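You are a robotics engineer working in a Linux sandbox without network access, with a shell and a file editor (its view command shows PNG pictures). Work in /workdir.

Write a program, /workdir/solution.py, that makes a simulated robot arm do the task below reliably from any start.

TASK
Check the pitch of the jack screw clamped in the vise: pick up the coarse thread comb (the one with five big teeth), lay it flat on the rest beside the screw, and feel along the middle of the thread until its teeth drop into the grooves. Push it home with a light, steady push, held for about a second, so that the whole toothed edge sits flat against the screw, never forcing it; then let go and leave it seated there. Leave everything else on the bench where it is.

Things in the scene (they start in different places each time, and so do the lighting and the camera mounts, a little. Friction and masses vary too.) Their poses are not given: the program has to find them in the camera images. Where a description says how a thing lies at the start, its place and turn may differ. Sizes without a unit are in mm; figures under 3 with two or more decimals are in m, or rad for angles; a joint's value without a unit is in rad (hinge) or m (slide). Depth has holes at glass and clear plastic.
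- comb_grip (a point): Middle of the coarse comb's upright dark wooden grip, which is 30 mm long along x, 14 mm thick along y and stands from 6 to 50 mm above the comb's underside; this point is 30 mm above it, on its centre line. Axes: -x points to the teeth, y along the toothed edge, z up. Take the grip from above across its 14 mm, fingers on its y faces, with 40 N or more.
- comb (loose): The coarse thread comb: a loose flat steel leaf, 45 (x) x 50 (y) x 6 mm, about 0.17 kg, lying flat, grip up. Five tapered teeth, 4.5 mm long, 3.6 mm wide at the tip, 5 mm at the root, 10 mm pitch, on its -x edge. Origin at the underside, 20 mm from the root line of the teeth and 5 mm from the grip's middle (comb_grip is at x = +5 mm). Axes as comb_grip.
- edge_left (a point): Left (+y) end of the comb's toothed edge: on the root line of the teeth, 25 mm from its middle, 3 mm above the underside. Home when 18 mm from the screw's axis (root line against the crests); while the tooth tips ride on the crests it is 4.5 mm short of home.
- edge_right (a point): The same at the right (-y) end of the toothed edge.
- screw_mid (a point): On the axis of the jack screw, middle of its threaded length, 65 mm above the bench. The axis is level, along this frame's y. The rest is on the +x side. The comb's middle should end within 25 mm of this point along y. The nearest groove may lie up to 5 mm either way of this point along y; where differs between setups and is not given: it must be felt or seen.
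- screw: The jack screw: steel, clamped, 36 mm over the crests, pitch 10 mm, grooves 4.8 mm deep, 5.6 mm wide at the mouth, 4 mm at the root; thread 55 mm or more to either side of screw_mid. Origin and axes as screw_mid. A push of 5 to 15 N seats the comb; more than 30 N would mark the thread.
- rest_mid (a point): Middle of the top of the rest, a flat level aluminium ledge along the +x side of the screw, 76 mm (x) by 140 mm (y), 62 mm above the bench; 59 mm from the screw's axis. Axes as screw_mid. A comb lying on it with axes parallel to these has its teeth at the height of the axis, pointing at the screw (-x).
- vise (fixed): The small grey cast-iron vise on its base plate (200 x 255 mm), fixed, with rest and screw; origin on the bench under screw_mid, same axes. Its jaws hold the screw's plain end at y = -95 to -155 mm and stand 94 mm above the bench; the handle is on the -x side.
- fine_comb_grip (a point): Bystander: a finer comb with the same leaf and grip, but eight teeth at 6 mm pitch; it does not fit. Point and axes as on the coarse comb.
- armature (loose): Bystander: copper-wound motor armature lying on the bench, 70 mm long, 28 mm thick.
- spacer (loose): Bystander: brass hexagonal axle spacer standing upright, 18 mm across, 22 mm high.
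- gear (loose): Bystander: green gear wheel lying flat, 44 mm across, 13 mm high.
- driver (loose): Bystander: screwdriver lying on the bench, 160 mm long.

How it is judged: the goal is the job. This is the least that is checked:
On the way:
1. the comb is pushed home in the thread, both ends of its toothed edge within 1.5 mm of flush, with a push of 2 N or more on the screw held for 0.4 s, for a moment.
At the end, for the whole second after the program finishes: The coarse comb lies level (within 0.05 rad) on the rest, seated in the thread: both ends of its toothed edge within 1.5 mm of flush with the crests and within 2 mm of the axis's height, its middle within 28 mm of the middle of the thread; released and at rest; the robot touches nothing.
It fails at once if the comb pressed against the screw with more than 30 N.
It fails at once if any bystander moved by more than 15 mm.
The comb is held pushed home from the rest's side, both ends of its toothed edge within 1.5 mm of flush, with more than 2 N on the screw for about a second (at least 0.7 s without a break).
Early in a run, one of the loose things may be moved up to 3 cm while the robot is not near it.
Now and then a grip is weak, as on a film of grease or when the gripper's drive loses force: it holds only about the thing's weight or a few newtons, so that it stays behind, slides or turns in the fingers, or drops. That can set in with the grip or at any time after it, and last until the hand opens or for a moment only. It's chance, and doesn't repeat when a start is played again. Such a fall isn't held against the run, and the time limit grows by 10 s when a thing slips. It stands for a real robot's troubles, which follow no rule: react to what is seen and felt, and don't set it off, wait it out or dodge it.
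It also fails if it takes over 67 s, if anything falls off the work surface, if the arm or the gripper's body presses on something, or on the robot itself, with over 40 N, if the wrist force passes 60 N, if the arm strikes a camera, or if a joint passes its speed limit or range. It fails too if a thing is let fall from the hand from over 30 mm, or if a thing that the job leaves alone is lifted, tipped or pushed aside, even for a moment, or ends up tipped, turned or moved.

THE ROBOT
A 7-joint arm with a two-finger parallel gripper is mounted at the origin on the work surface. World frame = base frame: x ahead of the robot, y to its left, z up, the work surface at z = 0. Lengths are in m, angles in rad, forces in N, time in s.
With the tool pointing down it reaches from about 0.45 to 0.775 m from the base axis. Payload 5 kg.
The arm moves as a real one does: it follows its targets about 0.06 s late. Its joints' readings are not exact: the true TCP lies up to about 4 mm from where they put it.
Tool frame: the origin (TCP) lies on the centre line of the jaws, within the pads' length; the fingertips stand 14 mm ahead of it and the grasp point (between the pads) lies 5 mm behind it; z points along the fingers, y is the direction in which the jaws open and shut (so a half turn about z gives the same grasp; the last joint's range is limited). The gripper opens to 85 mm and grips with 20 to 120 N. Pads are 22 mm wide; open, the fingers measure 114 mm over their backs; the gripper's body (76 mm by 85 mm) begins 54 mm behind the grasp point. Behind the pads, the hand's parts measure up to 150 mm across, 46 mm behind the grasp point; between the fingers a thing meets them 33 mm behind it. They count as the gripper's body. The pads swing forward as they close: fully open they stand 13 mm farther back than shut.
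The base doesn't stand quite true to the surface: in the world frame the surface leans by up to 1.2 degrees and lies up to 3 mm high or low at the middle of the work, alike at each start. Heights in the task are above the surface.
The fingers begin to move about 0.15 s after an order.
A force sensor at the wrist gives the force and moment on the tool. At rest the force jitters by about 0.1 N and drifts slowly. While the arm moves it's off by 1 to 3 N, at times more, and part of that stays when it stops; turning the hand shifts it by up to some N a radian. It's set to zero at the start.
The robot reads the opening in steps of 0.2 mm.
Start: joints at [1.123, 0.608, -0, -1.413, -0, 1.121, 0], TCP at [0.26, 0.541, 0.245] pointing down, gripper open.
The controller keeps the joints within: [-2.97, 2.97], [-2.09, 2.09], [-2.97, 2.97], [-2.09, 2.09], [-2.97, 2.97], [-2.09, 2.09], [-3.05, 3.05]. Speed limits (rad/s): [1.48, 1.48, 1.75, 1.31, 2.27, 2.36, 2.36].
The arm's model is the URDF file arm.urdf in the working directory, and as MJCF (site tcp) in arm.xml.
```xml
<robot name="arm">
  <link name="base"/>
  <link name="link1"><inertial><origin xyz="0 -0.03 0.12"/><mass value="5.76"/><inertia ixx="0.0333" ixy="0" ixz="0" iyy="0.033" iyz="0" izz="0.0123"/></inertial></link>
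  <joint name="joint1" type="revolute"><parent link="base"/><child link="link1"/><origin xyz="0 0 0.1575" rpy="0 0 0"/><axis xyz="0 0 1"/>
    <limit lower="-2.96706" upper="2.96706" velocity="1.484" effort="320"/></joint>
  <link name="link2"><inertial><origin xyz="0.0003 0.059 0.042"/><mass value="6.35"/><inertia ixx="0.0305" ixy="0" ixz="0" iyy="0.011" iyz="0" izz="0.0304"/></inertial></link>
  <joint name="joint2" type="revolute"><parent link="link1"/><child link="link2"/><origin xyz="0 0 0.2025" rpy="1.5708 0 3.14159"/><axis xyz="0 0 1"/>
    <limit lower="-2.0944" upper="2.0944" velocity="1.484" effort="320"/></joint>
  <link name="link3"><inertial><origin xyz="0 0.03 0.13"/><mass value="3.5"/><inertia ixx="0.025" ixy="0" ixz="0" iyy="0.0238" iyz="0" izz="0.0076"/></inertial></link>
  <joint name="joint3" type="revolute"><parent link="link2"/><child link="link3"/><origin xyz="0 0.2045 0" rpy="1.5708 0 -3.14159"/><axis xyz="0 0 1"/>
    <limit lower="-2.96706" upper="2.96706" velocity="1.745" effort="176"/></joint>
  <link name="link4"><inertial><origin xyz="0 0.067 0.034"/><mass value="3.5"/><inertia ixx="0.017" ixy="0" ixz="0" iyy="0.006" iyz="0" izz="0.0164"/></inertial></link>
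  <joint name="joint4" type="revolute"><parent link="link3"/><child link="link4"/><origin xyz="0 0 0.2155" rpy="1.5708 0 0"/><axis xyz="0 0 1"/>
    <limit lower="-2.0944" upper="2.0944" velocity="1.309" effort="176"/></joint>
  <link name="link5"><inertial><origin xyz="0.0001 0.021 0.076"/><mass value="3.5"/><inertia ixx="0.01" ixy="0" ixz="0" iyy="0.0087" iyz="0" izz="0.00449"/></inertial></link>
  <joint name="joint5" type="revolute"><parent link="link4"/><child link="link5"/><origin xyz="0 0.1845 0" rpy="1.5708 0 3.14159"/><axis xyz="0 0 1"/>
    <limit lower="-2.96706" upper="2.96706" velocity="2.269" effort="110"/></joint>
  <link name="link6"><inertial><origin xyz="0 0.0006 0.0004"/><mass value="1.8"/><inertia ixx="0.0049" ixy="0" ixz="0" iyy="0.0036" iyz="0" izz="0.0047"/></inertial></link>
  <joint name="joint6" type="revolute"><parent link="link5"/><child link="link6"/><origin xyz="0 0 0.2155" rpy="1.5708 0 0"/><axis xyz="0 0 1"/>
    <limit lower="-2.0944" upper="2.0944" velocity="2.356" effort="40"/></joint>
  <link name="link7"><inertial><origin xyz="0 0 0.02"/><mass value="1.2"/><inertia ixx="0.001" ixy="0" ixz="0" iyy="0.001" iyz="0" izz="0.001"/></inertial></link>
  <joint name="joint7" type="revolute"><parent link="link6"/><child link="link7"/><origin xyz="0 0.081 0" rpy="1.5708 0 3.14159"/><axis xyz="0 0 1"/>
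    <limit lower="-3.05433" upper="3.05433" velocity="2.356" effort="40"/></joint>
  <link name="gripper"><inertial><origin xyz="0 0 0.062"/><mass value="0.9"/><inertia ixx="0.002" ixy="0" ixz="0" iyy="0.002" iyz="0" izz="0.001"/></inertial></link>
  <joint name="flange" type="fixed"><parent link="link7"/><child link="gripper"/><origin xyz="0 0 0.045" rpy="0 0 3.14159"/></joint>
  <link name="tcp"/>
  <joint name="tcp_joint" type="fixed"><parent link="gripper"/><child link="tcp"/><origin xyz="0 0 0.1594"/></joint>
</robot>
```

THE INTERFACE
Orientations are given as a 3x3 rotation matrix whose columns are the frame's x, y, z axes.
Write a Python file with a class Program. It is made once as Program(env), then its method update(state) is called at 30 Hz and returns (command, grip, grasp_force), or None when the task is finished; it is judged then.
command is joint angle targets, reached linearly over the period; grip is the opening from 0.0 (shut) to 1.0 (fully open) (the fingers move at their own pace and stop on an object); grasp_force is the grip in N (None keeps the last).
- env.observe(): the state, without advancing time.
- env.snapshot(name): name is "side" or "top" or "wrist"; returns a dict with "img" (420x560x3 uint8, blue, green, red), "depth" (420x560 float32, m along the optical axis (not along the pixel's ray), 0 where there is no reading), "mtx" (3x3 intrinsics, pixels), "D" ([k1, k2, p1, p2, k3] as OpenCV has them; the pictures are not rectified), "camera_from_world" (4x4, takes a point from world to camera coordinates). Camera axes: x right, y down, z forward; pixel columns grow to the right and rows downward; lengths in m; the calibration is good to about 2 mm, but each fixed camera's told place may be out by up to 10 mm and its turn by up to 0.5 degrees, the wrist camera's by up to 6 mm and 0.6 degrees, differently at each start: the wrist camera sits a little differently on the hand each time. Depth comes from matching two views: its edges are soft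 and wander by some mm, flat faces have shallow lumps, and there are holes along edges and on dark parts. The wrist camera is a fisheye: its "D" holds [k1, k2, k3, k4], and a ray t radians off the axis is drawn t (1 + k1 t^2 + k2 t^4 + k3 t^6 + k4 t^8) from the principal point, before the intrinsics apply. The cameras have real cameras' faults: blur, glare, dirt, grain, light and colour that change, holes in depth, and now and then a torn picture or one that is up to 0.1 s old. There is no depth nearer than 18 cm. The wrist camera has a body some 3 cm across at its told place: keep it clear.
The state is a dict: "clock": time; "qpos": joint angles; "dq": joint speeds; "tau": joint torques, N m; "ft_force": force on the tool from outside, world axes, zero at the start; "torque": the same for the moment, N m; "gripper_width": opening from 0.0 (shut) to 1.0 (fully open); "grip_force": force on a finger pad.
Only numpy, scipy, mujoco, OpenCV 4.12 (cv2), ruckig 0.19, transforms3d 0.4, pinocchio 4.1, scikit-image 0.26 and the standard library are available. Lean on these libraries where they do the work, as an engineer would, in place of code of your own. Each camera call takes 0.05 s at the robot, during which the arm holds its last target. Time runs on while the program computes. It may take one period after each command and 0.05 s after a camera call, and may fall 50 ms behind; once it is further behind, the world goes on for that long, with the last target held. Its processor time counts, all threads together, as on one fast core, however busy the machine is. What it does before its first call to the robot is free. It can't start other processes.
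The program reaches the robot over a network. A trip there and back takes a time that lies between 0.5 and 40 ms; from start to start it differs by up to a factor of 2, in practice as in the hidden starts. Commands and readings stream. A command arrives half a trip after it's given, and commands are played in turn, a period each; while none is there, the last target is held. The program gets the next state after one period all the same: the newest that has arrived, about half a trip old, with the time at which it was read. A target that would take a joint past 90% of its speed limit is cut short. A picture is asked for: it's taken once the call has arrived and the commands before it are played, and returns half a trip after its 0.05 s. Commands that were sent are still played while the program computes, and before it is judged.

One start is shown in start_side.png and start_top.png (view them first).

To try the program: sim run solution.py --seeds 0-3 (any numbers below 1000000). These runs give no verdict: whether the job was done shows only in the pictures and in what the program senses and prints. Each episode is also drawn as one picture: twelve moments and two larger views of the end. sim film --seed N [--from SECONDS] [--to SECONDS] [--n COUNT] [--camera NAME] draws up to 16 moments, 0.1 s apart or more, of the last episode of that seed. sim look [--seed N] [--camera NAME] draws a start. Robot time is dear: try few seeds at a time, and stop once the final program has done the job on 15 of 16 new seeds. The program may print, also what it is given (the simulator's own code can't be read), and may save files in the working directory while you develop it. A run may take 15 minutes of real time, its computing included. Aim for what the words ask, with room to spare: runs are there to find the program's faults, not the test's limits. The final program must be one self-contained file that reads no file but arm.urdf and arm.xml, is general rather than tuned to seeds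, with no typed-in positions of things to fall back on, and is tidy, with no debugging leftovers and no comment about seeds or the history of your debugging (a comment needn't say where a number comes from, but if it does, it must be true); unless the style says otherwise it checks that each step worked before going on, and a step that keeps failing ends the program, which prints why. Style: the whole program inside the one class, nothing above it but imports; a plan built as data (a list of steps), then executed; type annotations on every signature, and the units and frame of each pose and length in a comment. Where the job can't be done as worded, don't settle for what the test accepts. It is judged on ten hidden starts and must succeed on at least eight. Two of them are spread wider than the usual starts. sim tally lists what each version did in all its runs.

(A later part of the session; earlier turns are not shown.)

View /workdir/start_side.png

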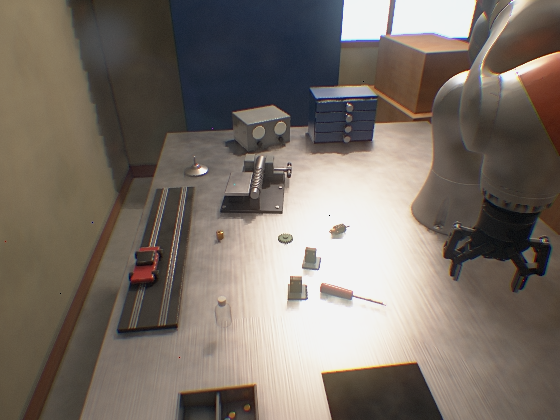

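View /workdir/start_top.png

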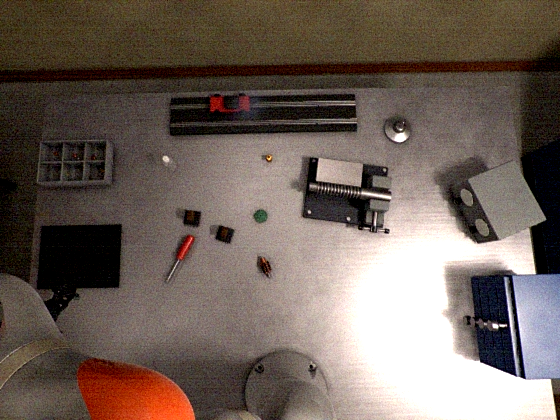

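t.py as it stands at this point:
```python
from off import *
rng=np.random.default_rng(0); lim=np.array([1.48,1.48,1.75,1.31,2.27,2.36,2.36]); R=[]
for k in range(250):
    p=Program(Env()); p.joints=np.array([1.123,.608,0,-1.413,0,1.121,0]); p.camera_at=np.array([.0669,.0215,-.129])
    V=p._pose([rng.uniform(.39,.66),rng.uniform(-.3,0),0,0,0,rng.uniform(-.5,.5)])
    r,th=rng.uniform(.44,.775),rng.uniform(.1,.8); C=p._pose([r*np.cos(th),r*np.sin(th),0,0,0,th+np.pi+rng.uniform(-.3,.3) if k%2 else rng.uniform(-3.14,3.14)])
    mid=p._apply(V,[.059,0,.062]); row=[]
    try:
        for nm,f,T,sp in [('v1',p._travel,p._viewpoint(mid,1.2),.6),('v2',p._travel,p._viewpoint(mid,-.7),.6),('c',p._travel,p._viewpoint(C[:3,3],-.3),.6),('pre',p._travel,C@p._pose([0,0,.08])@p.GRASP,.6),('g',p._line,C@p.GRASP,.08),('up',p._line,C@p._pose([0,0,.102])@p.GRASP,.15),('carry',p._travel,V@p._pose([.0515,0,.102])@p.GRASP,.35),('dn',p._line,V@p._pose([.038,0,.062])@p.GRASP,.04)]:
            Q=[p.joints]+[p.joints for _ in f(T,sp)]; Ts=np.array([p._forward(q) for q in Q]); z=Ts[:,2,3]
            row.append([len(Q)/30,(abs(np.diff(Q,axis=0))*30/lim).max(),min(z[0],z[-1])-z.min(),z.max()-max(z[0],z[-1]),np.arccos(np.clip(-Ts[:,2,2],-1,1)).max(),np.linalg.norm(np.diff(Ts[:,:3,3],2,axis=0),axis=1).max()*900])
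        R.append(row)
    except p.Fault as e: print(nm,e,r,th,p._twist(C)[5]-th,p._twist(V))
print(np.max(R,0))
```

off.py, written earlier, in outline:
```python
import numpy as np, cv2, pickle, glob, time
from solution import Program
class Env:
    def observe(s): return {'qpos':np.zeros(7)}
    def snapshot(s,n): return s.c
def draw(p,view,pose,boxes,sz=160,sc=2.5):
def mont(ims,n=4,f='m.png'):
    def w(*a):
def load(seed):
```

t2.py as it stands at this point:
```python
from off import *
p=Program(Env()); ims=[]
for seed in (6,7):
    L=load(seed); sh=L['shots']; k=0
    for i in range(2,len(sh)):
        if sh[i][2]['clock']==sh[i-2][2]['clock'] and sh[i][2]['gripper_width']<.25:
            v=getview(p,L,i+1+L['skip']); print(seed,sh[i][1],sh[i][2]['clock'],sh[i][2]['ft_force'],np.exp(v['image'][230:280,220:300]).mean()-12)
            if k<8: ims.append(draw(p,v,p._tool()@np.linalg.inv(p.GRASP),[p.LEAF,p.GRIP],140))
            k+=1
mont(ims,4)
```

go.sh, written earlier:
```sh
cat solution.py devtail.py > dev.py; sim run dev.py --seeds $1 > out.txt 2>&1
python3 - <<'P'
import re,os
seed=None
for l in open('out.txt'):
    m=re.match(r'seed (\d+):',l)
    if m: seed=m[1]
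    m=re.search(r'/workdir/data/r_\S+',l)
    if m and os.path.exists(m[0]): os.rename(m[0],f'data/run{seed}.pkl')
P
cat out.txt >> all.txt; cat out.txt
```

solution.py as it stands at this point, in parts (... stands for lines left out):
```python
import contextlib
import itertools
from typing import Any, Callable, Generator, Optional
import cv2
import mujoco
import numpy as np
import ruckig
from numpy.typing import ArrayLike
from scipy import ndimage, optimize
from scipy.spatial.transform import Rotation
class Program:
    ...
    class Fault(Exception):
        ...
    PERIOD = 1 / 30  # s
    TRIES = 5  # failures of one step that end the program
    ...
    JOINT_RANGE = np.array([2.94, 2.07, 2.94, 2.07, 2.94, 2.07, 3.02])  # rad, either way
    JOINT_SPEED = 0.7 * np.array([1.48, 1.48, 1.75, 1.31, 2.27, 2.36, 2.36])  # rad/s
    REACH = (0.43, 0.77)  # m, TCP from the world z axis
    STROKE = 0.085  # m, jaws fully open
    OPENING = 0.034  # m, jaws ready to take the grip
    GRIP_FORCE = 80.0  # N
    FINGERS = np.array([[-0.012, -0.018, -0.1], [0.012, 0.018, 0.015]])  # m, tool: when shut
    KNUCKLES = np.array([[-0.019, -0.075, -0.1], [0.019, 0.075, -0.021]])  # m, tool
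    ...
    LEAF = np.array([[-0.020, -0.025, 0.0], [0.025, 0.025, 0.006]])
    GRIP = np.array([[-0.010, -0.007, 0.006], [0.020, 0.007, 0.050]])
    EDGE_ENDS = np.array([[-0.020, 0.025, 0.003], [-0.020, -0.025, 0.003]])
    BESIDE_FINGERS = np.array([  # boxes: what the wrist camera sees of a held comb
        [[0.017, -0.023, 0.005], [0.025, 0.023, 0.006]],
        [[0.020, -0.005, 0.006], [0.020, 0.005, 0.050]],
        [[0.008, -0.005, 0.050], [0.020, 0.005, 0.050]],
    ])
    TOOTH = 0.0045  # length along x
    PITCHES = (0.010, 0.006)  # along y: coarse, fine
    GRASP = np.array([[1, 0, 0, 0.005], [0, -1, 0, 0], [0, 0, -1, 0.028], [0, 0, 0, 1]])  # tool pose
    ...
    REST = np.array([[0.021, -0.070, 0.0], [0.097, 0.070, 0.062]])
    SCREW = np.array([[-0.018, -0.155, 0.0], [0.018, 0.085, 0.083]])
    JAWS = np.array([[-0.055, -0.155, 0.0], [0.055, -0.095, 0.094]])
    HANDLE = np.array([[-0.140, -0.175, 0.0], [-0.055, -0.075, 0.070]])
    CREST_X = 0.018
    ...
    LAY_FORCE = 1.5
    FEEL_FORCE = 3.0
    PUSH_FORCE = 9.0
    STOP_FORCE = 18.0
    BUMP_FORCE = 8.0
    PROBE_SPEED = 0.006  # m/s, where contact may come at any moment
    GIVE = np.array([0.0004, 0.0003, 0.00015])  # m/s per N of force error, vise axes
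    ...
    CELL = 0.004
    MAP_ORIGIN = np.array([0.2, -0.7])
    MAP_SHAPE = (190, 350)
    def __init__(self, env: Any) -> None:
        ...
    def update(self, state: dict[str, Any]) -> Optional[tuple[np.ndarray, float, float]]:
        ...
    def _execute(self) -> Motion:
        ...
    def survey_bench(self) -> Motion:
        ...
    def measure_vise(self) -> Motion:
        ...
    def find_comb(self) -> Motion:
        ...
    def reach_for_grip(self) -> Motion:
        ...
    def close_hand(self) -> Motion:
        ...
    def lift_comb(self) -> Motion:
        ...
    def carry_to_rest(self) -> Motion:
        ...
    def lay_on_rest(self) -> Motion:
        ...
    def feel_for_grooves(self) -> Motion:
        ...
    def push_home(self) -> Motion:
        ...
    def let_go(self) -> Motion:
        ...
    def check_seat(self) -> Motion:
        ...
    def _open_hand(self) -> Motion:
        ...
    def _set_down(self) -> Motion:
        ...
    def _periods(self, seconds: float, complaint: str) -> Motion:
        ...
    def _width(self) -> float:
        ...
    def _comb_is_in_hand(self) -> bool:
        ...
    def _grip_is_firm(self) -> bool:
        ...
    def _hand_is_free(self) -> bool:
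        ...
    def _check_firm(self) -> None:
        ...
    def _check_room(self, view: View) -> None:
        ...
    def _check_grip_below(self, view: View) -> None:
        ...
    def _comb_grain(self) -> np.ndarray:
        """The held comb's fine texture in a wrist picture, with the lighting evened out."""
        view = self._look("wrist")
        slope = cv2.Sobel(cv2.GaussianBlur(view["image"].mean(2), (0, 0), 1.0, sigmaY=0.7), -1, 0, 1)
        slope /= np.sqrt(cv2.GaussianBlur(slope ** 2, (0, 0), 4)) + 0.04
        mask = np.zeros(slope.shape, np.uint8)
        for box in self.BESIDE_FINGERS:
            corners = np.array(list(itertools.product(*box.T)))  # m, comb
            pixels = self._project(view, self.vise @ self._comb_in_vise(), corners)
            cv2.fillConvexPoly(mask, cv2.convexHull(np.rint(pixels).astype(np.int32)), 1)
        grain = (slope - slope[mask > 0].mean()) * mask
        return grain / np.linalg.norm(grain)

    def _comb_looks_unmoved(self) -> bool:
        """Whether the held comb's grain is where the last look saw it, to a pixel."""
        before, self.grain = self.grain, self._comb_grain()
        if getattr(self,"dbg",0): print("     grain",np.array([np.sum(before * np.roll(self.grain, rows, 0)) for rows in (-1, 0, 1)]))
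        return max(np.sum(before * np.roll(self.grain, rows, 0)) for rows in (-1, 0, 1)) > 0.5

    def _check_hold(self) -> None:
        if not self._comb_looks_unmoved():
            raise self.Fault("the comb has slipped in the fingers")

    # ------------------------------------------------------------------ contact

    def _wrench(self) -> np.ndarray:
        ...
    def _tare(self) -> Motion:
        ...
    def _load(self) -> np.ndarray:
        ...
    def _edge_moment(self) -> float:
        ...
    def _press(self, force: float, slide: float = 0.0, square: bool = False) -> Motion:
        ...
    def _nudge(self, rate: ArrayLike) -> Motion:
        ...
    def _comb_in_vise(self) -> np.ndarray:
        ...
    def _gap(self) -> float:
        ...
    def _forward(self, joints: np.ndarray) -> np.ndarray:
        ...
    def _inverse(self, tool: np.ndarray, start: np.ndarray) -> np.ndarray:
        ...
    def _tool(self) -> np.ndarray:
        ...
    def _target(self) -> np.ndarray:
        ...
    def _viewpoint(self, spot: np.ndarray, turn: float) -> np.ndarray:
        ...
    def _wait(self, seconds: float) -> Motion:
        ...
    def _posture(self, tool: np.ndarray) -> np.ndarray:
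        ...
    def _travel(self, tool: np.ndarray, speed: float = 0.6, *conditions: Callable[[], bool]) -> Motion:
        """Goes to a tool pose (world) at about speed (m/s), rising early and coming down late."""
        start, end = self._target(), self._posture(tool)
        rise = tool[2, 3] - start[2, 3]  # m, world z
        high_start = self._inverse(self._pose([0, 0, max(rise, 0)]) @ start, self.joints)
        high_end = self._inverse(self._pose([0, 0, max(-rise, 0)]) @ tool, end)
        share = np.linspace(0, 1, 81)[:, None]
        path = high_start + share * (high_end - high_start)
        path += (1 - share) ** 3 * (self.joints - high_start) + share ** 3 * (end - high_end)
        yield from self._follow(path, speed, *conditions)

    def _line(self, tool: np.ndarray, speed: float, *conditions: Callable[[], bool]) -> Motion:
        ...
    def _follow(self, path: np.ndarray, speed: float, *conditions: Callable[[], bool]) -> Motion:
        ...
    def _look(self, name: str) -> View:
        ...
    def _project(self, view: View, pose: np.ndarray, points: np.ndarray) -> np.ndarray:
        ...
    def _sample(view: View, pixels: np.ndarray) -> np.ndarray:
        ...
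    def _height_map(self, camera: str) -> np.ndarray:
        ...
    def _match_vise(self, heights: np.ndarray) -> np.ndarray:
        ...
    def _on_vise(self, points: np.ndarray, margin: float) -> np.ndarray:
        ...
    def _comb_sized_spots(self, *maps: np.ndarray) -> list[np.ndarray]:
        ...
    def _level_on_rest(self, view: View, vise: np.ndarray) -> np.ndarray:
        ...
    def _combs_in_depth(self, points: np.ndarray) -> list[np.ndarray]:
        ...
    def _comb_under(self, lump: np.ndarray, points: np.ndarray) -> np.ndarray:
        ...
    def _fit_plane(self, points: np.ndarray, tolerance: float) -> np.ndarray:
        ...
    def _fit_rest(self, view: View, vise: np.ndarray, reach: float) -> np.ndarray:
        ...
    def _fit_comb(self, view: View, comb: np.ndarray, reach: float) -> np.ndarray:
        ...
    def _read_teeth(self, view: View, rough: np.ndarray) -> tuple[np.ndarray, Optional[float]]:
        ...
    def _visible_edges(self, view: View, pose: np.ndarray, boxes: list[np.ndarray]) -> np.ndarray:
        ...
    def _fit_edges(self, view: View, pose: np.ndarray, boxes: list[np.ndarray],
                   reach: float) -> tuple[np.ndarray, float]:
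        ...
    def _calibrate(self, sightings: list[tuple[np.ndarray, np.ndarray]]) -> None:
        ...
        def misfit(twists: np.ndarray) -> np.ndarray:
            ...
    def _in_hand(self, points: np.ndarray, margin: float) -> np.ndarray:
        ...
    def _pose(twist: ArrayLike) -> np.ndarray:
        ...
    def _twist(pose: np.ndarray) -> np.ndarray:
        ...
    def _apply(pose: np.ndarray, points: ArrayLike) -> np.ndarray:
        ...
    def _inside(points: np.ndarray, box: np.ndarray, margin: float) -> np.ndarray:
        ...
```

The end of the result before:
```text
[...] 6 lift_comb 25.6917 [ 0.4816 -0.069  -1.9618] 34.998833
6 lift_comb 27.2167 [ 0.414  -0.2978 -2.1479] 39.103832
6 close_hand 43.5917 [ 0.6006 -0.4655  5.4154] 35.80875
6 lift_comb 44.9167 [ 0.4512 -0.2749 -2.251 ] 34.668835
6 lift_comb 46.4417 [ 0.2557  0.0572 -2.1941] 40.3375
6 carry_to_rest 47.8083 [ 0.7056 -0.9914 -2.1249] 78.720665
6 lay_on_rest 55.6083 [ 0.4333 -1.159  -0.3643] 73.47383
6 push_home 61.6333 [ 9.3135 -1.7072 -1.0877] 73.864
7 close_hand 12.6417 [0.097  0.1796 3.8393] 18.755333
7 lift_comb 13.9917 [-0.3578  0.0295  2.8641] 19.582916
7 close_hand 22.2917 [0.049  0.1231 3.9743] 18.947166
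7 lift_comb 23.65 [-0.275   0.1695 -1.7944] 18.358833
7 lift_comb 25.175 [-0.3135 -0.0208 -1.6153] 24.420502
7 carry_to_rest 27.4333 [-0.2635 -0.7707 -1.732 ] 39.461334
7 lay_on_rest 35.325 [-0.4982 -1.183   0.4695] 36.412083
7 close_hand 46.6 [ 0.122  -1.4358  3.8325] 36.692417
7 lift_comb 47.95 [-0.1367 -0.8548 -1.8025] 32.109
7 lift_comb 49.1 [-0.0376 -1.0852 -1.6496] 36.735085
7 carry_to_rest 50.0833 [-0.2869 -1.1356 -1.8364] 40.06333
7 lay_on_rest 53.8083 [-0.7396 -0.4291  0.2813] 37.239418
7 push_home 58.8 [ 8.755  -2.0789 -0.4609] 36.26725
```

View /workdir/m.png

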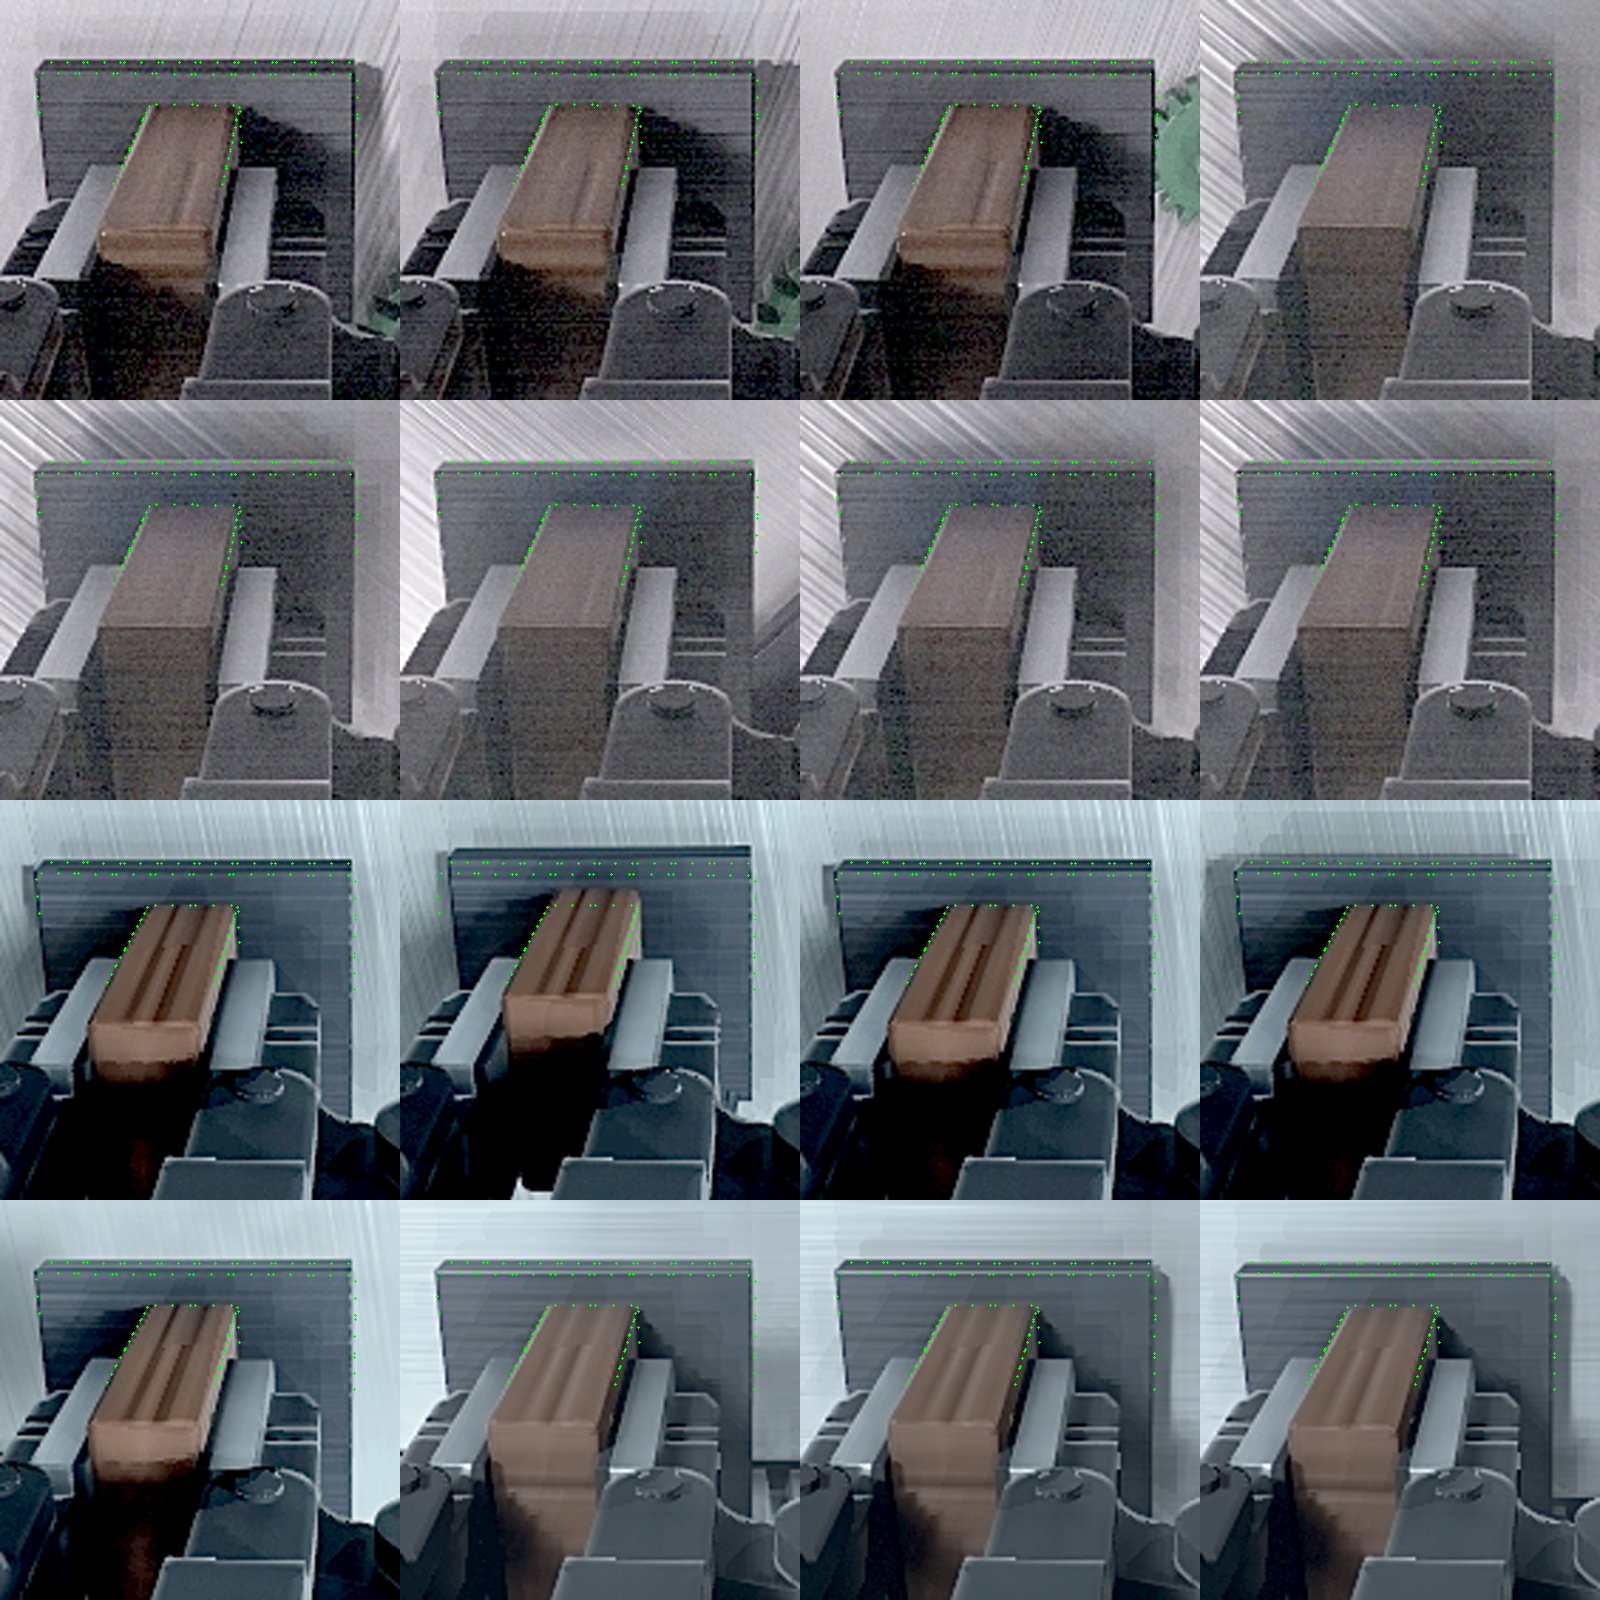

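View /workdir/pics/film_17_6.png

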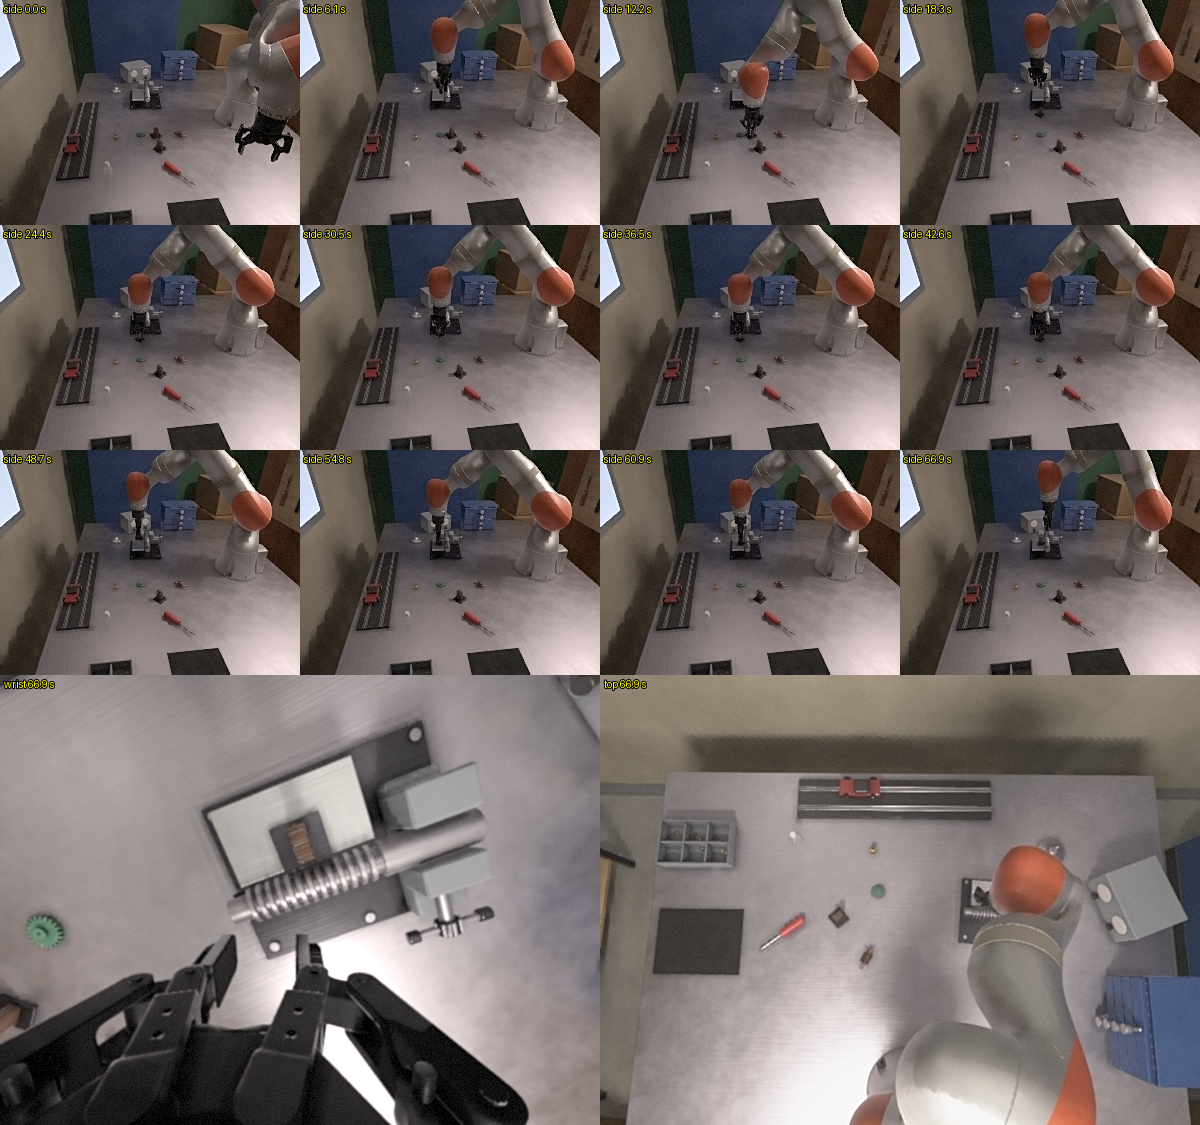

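```bash
cd /workdir; python3 - <<'E'
s=open('solution.py').read()
i=s.index('        start, end = self._target(), self._posture(tool)'); j=s.index('    def _line')
s=s[:i]+'''        end = self._posture(tool)
        first, last = self._target()[2, 3], tool[2, 3]  # m, world z
        high = max(first, last)  # m, world z
        path = []
        for share in np.linspace(0, 1, 61):
            joints = self.joints + share * (end - self.joints)
            via = self._forward(joints)  # tool pose, world
            via[2, 3] = high + (1 - share) ** 3 * (first - high) + share ** 3 * (last - high)
            path.append(self._inverse(via, joints))
        yield from self._follow(np.array(path), speed, *conditions)

'''+s[j:]
open('solution.py','w').write(s)
E
python3 t.py
cat > t2.py <<'E'
from off import *
import itertools
p=Program(Env()); D=[]
for seed in range(8):
    L=load(seed); sh=L['shots']; prev=None
    for i in range(2,len(sh)):
        if sh[i][2]['clock']!=sh[i-2][2]['clock']: continue
        if sh[i][2]['gripper_width']>.25: prev=None; continue
        v=getview(p,L,i+1+L['skip']); v['points']=0; cur=(v,p._tool()@np.linalg.inv(p.GRASP))
        if prev: D.append((seed,sh[i][1],prev,cur))
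        prev=cur
def grain(v,pose,sx,sy,x1,eps):
    s=cv2.Sobel(cv2.GaussianBlur(v['image'].mean(2),(0,0),sx,sigmaY=sy),-1,0,1); s/=np.sqrt(cv2.GaussianBlur(s*s,(0,0),4))+eps
    m=np.zeros(s.shape,np.uint8); B=p.BESIDE_FINGERS.copy(); B[0,1,0]=x1
    for b in B: cv2.fillConvexPoly(m,cv2.convexHull(np.rint(p._project(v,pose,np.array(list(itertools.product(*b.T))))).astype(np.int32)),1)
    g=(s-s[m>0].mean())*m; return g/np.linalg.norm(g)
for seed,tag,a,b in D:
    o=''
    for par in [(1,.7,.025,.04),(3,.7,.025,.04),(3,1,.025,.1),(3,.8,.028,.1),(3,1,.028,.3)]:
        A,B=grain(*a,*par),grain(*b,*par); k=np.arange(-15,16); sc=np.array([(A*np.roll(B,i,0)).sum() for i in k]); o+=' | %.2f %.2f'%(sc[abs(k)<=1].max(),sc[abs(k)>2].max())
    print(seed,tag[:5],o)
E
python3 t2.py
```

```text
[[2.4667 0.7    0.     0.     0.0004 2.2097]
 [2.     0.7    0.     0.     0.     0.2257]
 [2.1    0.7    0.     0.     0.     2.2453]
 [2.7667 0.7    0.     0.     0.0653 1.2235]
 [1.7333 0.1507 0.     0.     0.     0.2409]
 [1.4    0.2783 0.     0.     0.     0.4506]
 [3.     0.7    0.     0.     0.0636 1.2916]
 [1.8    0.0771 0.     0.     0.     0.1204]]
0 lift_  | 0.92 0.17 | 0.93 0.18 | 0.96 0.16 | 0.93 0.15 | 0.93 0.19
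0 lift_  | 0.94 0.16 | 0.96 0.16 | 0.98 0.15 | 0.91 0.22 | 0.91 0.26
0 carry  | 0.51 0.12 | 0.52 0.13 | 0.54 0.11 | 0.63 0.23 | 0.69 0.26
0 lay_o  | 0.77 0.12 | 0.81 0.13 | 0.89 0.15 | 0.85 0.19 | 0.87 0.22
0 push_  | 0.80 0.10 | 0.84 0.12 | 0.92 0.14 | 0.88 0.17 | 0.94 0.19
1 lift_  | 0.95 0.09 | 0.96 0.12 | 0.98 0.12 | 0.98 0.13 | 0.98 0.13
1 lift_  | 0.94 0.10 | 0.95 0.14 | 0.97 0.15 | 0.97 0.17 | 0.98 0.16
1 carry  | 0.26 0.21 | 0.26 0.25 | 0.25 0.26 | 0.41 0.28 | 0.44 0.32
1 lay_o  | 0.87 0.22 | 0.90 0.25 | 0.93 0.28 | 0.91 0.24 | 0.92 0.29
1 push_  | 0.79 0.22 | 0.81 0.25 | 0.88 0.25 | 0.86 0.26 | 0.91 0.26
2 lift_  | 0.94 0.26 | 0.95 0.27 | 0.95 0.27 | 0.63 0.22 | 0.54 0.17
2 lift_  | 0.93 0.24 | 0.94 0.26 | 0.95 0.26 | 0.58 0.25 | 0.47 0.29
2 carry  | 0.80 0.27 | 0.81 0.31 | 0.79 0.33 | 0.87 0.25 | 0.88 0.29
2 carry  | 0.95 0.32 | 0.96 0.37 | 0.97 0.39 | 0.81 0.40 | 0.77 0.46
2 lay_o  | 0.92 0.35 | 0.92 0.41 | 0.91 0.43 | 0.75 0.45 | 0.69 0.51
2 push_  | 0.94 0.39 | 0.94 0.43 | 0.96 0.49 | 0.94 0.25 | 0.95 0.29
3 lift_  | 0.98 0.20 | 0.98 0.27 | 0.98 0.28 | 0.98 0.24 | 0.98 0.24
3 lift_  | 0.98 0.18 | 0.98 0.25 | 0.98 0.24 | 0.98 0.21 | 0.99 0.20
3 carry  | 0.64 0.20 | 0.65 0.24 | 0.66 0.24 | 0.77 0.17 | 0.81 0.17
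3 carry  | 0.97 0.14 | 0.97 0.19 | 0.97 0.15 | 0.98 0.15 | 0.99 0.12
3 lay_o  | 0.99 0.14 | 0.99 0.20 | 0.99 0.16 | 0.99 0.15 | 0.99 0.11
3 push_  | 0.90 0.18 | 0.90 0.20 | 0.92 0.21 | 0.92 0.12 | 0.95 0.11
3 push_  | 1.00 0.16 | 1.00 0.18 | 1.00 0.19 | 1.00 0.13 | 1.00 0.12
3 push_  | 1.00 0.16 | 1.00 0.18 | 1.00 0.19 | 1.00 0.13 | 1.00 0.12
3 push_  | 1.00 0.16 | 1.00 0.18 | 1.00 0.19 | 1.00 0.12 | 1.00 0.12
4 lift_  | 0.97 0.22 | 0.97 0.21 | 0.96 0.13 | 0.84 0.29 | 0.83 0.29
4 lift_  | 0.97 0.18 | 0.98 0.20 | 0.98 0.11 | 0.81 0.27 | 0.80 0.26
4 carry  | 0.78 0.21 | 0.79 0.22 | 0.77 0.19 | 0.82 0.28 | 0.82 0.28
4 lay_o  | 0.98 0.18 | 0.98 0.19 | 0.97 0.19 | 0.93 0.25 | 0.93 0.26
4 push_  | 0.95 0.20 | 0.95 0.21 | 0.97 0.16 | 0.92 0.25 | 0.94 0.23
5 lift_  | 0.89 0.24 | 0.92 0.26 | 0.95 0.16 | 0.83 0.10 | 0.81 0.09
5 lift_  | 0.83 0.19 | 0.87 0.22 | 0.92 0.12 | 0.53 0.30 | 0.51 0.35
5 carry  | 0.42 0.08 | 0.42 0.08 | 0.48 0.07 | 0.66 0.24 | 0.74 0.36
5 lay_o  | 0.79 0.10 | 0.82 0.13 | 0.90 0.09 | 0.73 0.17 | 0.72 0.22
5 push_  | 0.79 0.08 | 0.80 0.11 | 0.89 0.06 | 0.88 0.06 | 0.93 0.05
6 lift_  | 0.82 0.05 | 0.85 0.07 | 0.92 0.10 | 0.91 0.10 | 0.94 0.12
6 lift_  | 0.83 0.09 | 0.88 0.12 | 0.92 0.11 | 0.93 0.08 | 0.96 0.08
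6 lift_  | 0.52 0.16 | 0.59 0.20 | 0.73 0.23 | 0.69 0.17 | 0.77 0.14
6 lift_  | 0.47 0.16 | 0.52 0.21 | 0.66 0.24 | 0.53 0.26 | 0.60 0.37
6 lift_  | 0.50 0.17 | 0.56 0.19 | 0.64 0.23 | 0.67 0.14 | 0.74 0.15
6 lift_  | 0.58 0.20 | 0.65 0.25 | 0.76 0.25 | 0.64 0.22 | 0.68 0.33
6 carry  | 0.29 0.25 | 0.32 0.28 | 0.28 0.31 | 0.54 0.28 | 0.58 0.31
6 lay_o  | 0.85 0.21 | 0.89 0.23 | 0.92 0.27 | 0.92 0.26 | 0.94 0.27
6 push_  | 0.79 0.25 | 0.83 0.27 | 0.91 0.32 | 0.88 0.30 | 0.93 0.32
7 lift_  | 0.26 0.38 | 0.17 0.46 | 0.16 0.49 | -0.02 0.44 | -0.08 0.41
7 lift_  | 0.99 0.18 | 0.99 0.18 | 0.99 0.23 | 0.82 0.20 | 0.83 0.23
7 lift_  | 0.96 0.21 | 0.95 0.22 | 0.95 0.29 | 0.83 0.26 | 0.85 0.35
7 carry  | 0.02 0.29 | 0.13 0.24 | 0.19 0.25 | 0.37 0.22 | 0.51 0.25
7 lay_o  | 0.97 0.12 | 0.97 0.19 | 0.96 0.17 | 0.96 0.24 | 0.95 0.24
7 lift_  | 0.97 0.10 | 0.97 0.18 | 0.96 0.18 | 0.97 0.22 | 0.96 0.25
7 lift_  | 0.99 0.11 | 0.99 0.19 | 0.99 0.19 | 0.99 0.21 | 0.99 0.23
7 carry  | 0.99 0.11 | 0.99 0.19 | 0.99 0.19 | 0.99 0.20 | 0.99 0.23
7 lay_o  | 0.97 0.09 | 0.96 0.17 | 0.95 0.17 | 0.97 0.19 | 0.96 0.22
7 push_  | 0.97 0.07 | 0.96 0.14 | 0.97 0.12 | 0.96 0.18 | 0.96 0.16
```

```bash
cd /workdir; python3 - <<'E'
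s=open('solution.py').read()
def rep(a,b):
    global s
    assert s.count(a)==1,a
    s=s.replace(a,b)
def blk(a,b,new):
    global s
    i=s.index(a); j=s.index(b,i); s=s[:i]+new+s[j:]
rep("(0, 0), 1.0, sigmaY=0.7)","(0, 0), 3.0, sigmaY=1.0)")
rep("(0, 0), 4)) + 0.04","(0, 0), 4)) + 0.1")
blk('        """Whether the held comb\'s grain','    def _check_hold','''        """Whether the held comb's grain matches the last look's clearly best without a shift."""
        before, self.grain = self.grain, self._comb_grain()
        shifts = np.arange(-15, 16)  # px, picture rows
        match = np.array([np.sum(before * np.roll(self.grain, shift, 0)) for shift in shifts])
        still, moved = match[np.abs(shifts) <= 1].max(), match[np.abs(shifts) > 2].max()
        if getattr(self,"dbg",0): print("     grain",np.array([still,moved]))
        return still > max(0.35, moved + 0.12)

''')
open('solution.py','w').write(s)
E
echo "[('carry_to_rest',0.5,0.57,14.6),('carry_to_rest',1.2,1.6,20)]" > inj.txt; bash go.sh 8| grep -v 'ends [0-9]'; echo "[]" > inj.txt;  bash go.sh 9-11| grep -v 'ends [0-9]'
```

```text
seed 8: ran (48.68 s, 1.41 s of it while the program computed)
  peaks (forces smoothed over 0.04 s; joint_speed as a share of its limit): {'wrist_N': 6.68, 'joint_speed': 0.7}
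  printed:
    [0.0] survey_bench
         misfit 0.015253929 0.028555917
    [0.0] measure_vise
         fit 1 q 0.96 [ -0.86   3.91 -11.9 ]
         fit 1 q 0.98 [1.36 3.64 0.  ]
         fix [ 1.57 -1.53 -0.42  2.7  -3.06 -0.91] vise [472.2  -70.69   4.64  -0.11   0.34 162.69]
    [5.1] find_comb
         fit 2 q 0.82 [  0.    0.5 -15. ]
         teeth [ 0.63 -0.18]
    [7.6] reach_for_grip
         fit 2 q 0.69 [0.56 0.75 0.  ]
    [12.4] close_hand
    [13.1] lift_comb
         grain [0.97 0.13]
         grain [0.97 0.11]
    [15.7] carry_to_rest
    17.0 s: carry_to_rest failed: stopped, as it no longer holds that the comb is in hand.
    [19.4] find_comb
         fit 2 q 0.73 [ 0.44 -0.67 -3.33]
         teeth [-0.27  0.41]
    26.6 s: find_comb failed: no upright comb with five teeth is in sight.
    [27.3] find_comb
         fit 2 q 0.77 [ 0.17 -0.16 15.  ]
         teeth [-0.37  0.68]
    37.1 s: find_comb failed: no upright comb with five teeth is in sight.
    [37.8] find_comb
         fit 2 q 0.78 [ -0.16  -0.33 -10.  ]
         teeth [-0.35  0.67]
    45.8 s: find_comb failed: no upright comb with five teeth is in sight.
    Giving up: find_comb keeps failing: no upright comb with five teeth is in sight.
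    /workdir/data/r_472_71.pkl
seed 8 drawn, picture: /workdir/pics/film_19_8.png
1 run
seed 9: ran (32.42 s, 0.99 s of it while the program computed)
  peaks (forces smoothed over 0.04 s; joint_speed as a share of its limit): {'wrist_N': 8.98, 'joint_speed': 0.7}
  printed:
    [0.0] survey_bench
         misfit 0.014986369 0.02846944
    [0.0] measure_vise
         fit 1 q 0.84 [-10.67  -5.81 -13.89]
         fit 1 q 0.82 [-4.81 -0.28 -0.  ]
         fix [-2.37 -0.96 -0.26 -4.99 -2.07 -0.46] vise [471.77 -70.39   6.3    0.91  -0.44 160.53]
    [5.2] find_comb
         fit 2 q 0.72 [ 0.17 -0.5  -0.  ]
         teeth [-0.48  0.87]
         fit 2 q 0.69 [  0.17   0.5  -15.  ]
         teeth [ 0.75 -0.19]
    [8.0] reach_for_grip
         fit 2 q 0.54 [ 0.5  -0.13 -3.75]
    [12.1] close_hand
    [12.9] lift_comb
         grain [0.89 0.15]
         grain [0.9  0.15]
    [15.5] carry_to_rest
         grain [0.54 0.19]
    [19.8] lay_on_rest
         laid -0.06
    [22.0] feel_for_grooves
         crest 4.66
    [25.0] push_home
         home 0.03 [ 8.91  0.08  1.5   0.06 -2.04  0.  ]
         grain [0.84 0.06]
    [27.4] let_go
    [29.5] check_seat
         fit 1 q 0.80 [-0.   -0.37  0.  ]
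         fit 2 q 0.65 [ 0.42 -0.83 -0.  ]
    Edge ends [0.5 0.4] mm from flush, -3.6 mm from the thread's middle.
    Done: the coarse comb is seated in the thread.
    /workdir/data/r_472_70.pkl
seed 10: ran (36.47 s, 1.05 s of it while the program computed)
  peaks (forces smoothed over 0.04 s; joint_speed as a share of its limit): {'wrist_N': 8.94, 'joint_speed': 0.7}
  printed:
    [0.0] survey_bench
         misfit 0.01562053 0.02833181
    [0.0] measure_vise
         fit 1 q 0.96 [ -7.11  -3.81 -39.68]
         fit 1 q 0.96 [ 6.11  7.22 -0.  ]
         fix [ 2.47 -3.95 -1.09 -0.01  6.4   1.65] vise [ 465.98 -206.42   -0.57   -1.07    2.32 -214.12]
    [5.5] find_comb
         fit 2 q 0.74 [-0.67 -0.5   0.  ]
         teeth [-0.42  0.82]
         fit 2 q 0.68 [-0.83 -0.17 -0.  ]
         teeth [ 0.74 -0.2 ]
    [9.8] reach_for_grip
         fit 2 q 0.76 [-0.38  0.37 -0.  ]
    [13.0] close_hand
    [13.8] lift_comb
         grain [0.99 0.17]
         grain [0.97 0.2 ]
    [16.4] carry_to_rest
         grain [0.31 0.25]
    [18.4] lay_on_rest
         laid 0.16
    [26.3] feel_for_grooves
    [29.2] push_home
         home -0.82 [ 8.86  0.2   1.24  0.08 -1.97  0.  ]
         grain [0.97 0.14]
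    [31.5] let_go
    [33.5] check_seat
         fit 1 q 0.90 [ 0.38 -0.38  4.02]
         fit 2 q 0.77 [ 1.46 -0.83  0.  ]
    Edge ends [0.4 0.1] mm from flush, -5.2 mm from the thread's middle.
    Done: the coarse comb is seated in the thread.
    /workdir/data/r_466_206.pkl
seed 11: ran (25.15 s, 0.97 s of it while the program computed)
  peaks (forces smoothed over 0.04 s; joint_speed as a share of its limit): {'wrist_N': 4.16, 'joint_speed': 0.7}
  printed:
    [0.0] survey_bench
         misfit 0.015354197 0.028600987
    [0.0] measure_vise
         fit 1 q 0.95 [  7.84  -2.6  -28.44]
         fit 1 q 0.96 [-7.22  7.31  0.  ]
         fix [-1.36 -4.42 -1.21  3.33 -6.79 -1.81] vise [ 531.66 -154.31    0.15   -0.52    0.67 -290.31]
    [5.3] find_comb
         fit 2 q 0.79 [ 0.17 -0.66 45.  ]
         teeth [-0.44  0.85]
         fit 2 q 0.67 [ -3.17   0.   -10.  ]
         teeth [ 0.37 -0.12]
    [9.1] reach_for_grip
         fit 2 q 0.50 [-1.5   0.56 11.25]
    11.9 s: reach_for_grip failed: the comb has moved.
    [12.2] find_comb
         fit 2 q 0.69 [-3.5   0.17 -0.  ]
         teeth [ 0.3  -0.09]
    [14.8] reach_for_grip
         fit 2 q 0.50 [-1.5   0.56  5.62]
    17.6 s: reach_for_grip failed: the comb has moved.
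    [17.8] find_comb
         fit 2 q 0.69 [-3.17  0.17 -0.  ]
         teeth [ 0.31 -0.1 ]
    [20.4] reach_for_grip
         fit 2 q 0.48 [-1.5   0.56 -0.  ]
    23.2 s: reach_for_grip failed: the comb has moved.
    Giving up: reach_for_grip keeps failing: the comb has moved.
    /workdir/data/r_532_154.pkl
seed 9 drawn, picture: /workdir/pics/film_22_9.png
seed 10 drawn, picture: /workdir/pics/film_22_10.png
seed 11 drawn, picture: /workdir/pics/film_22_11.png
3 run
```

```bash
cd /workdir; cat > t2.py <<'E'
from off import *
p=Program(Env()); ims=[]
L=load(11)
for i in (3,4,5):
    n,tag,pose,r,boxes,reach=L['fits'][i]; v=getview(p,L,n); ims+= [draw(p,v,pose,boxes,120),draw(p,v,r[0],boxes,120)]
L=load(8); sh=L['shots']
for x in [x for x in sh if x[2]['clock']>19 and x[0]=='wrist'][::3][:6]: ims.append(cv2.resize(x[3]['img'][:,70:490],(400,400)))
mont(ims,4)
E
python3 t2.py
```

View /workdir/m.png

View /workdir/pics/film_19_8.png

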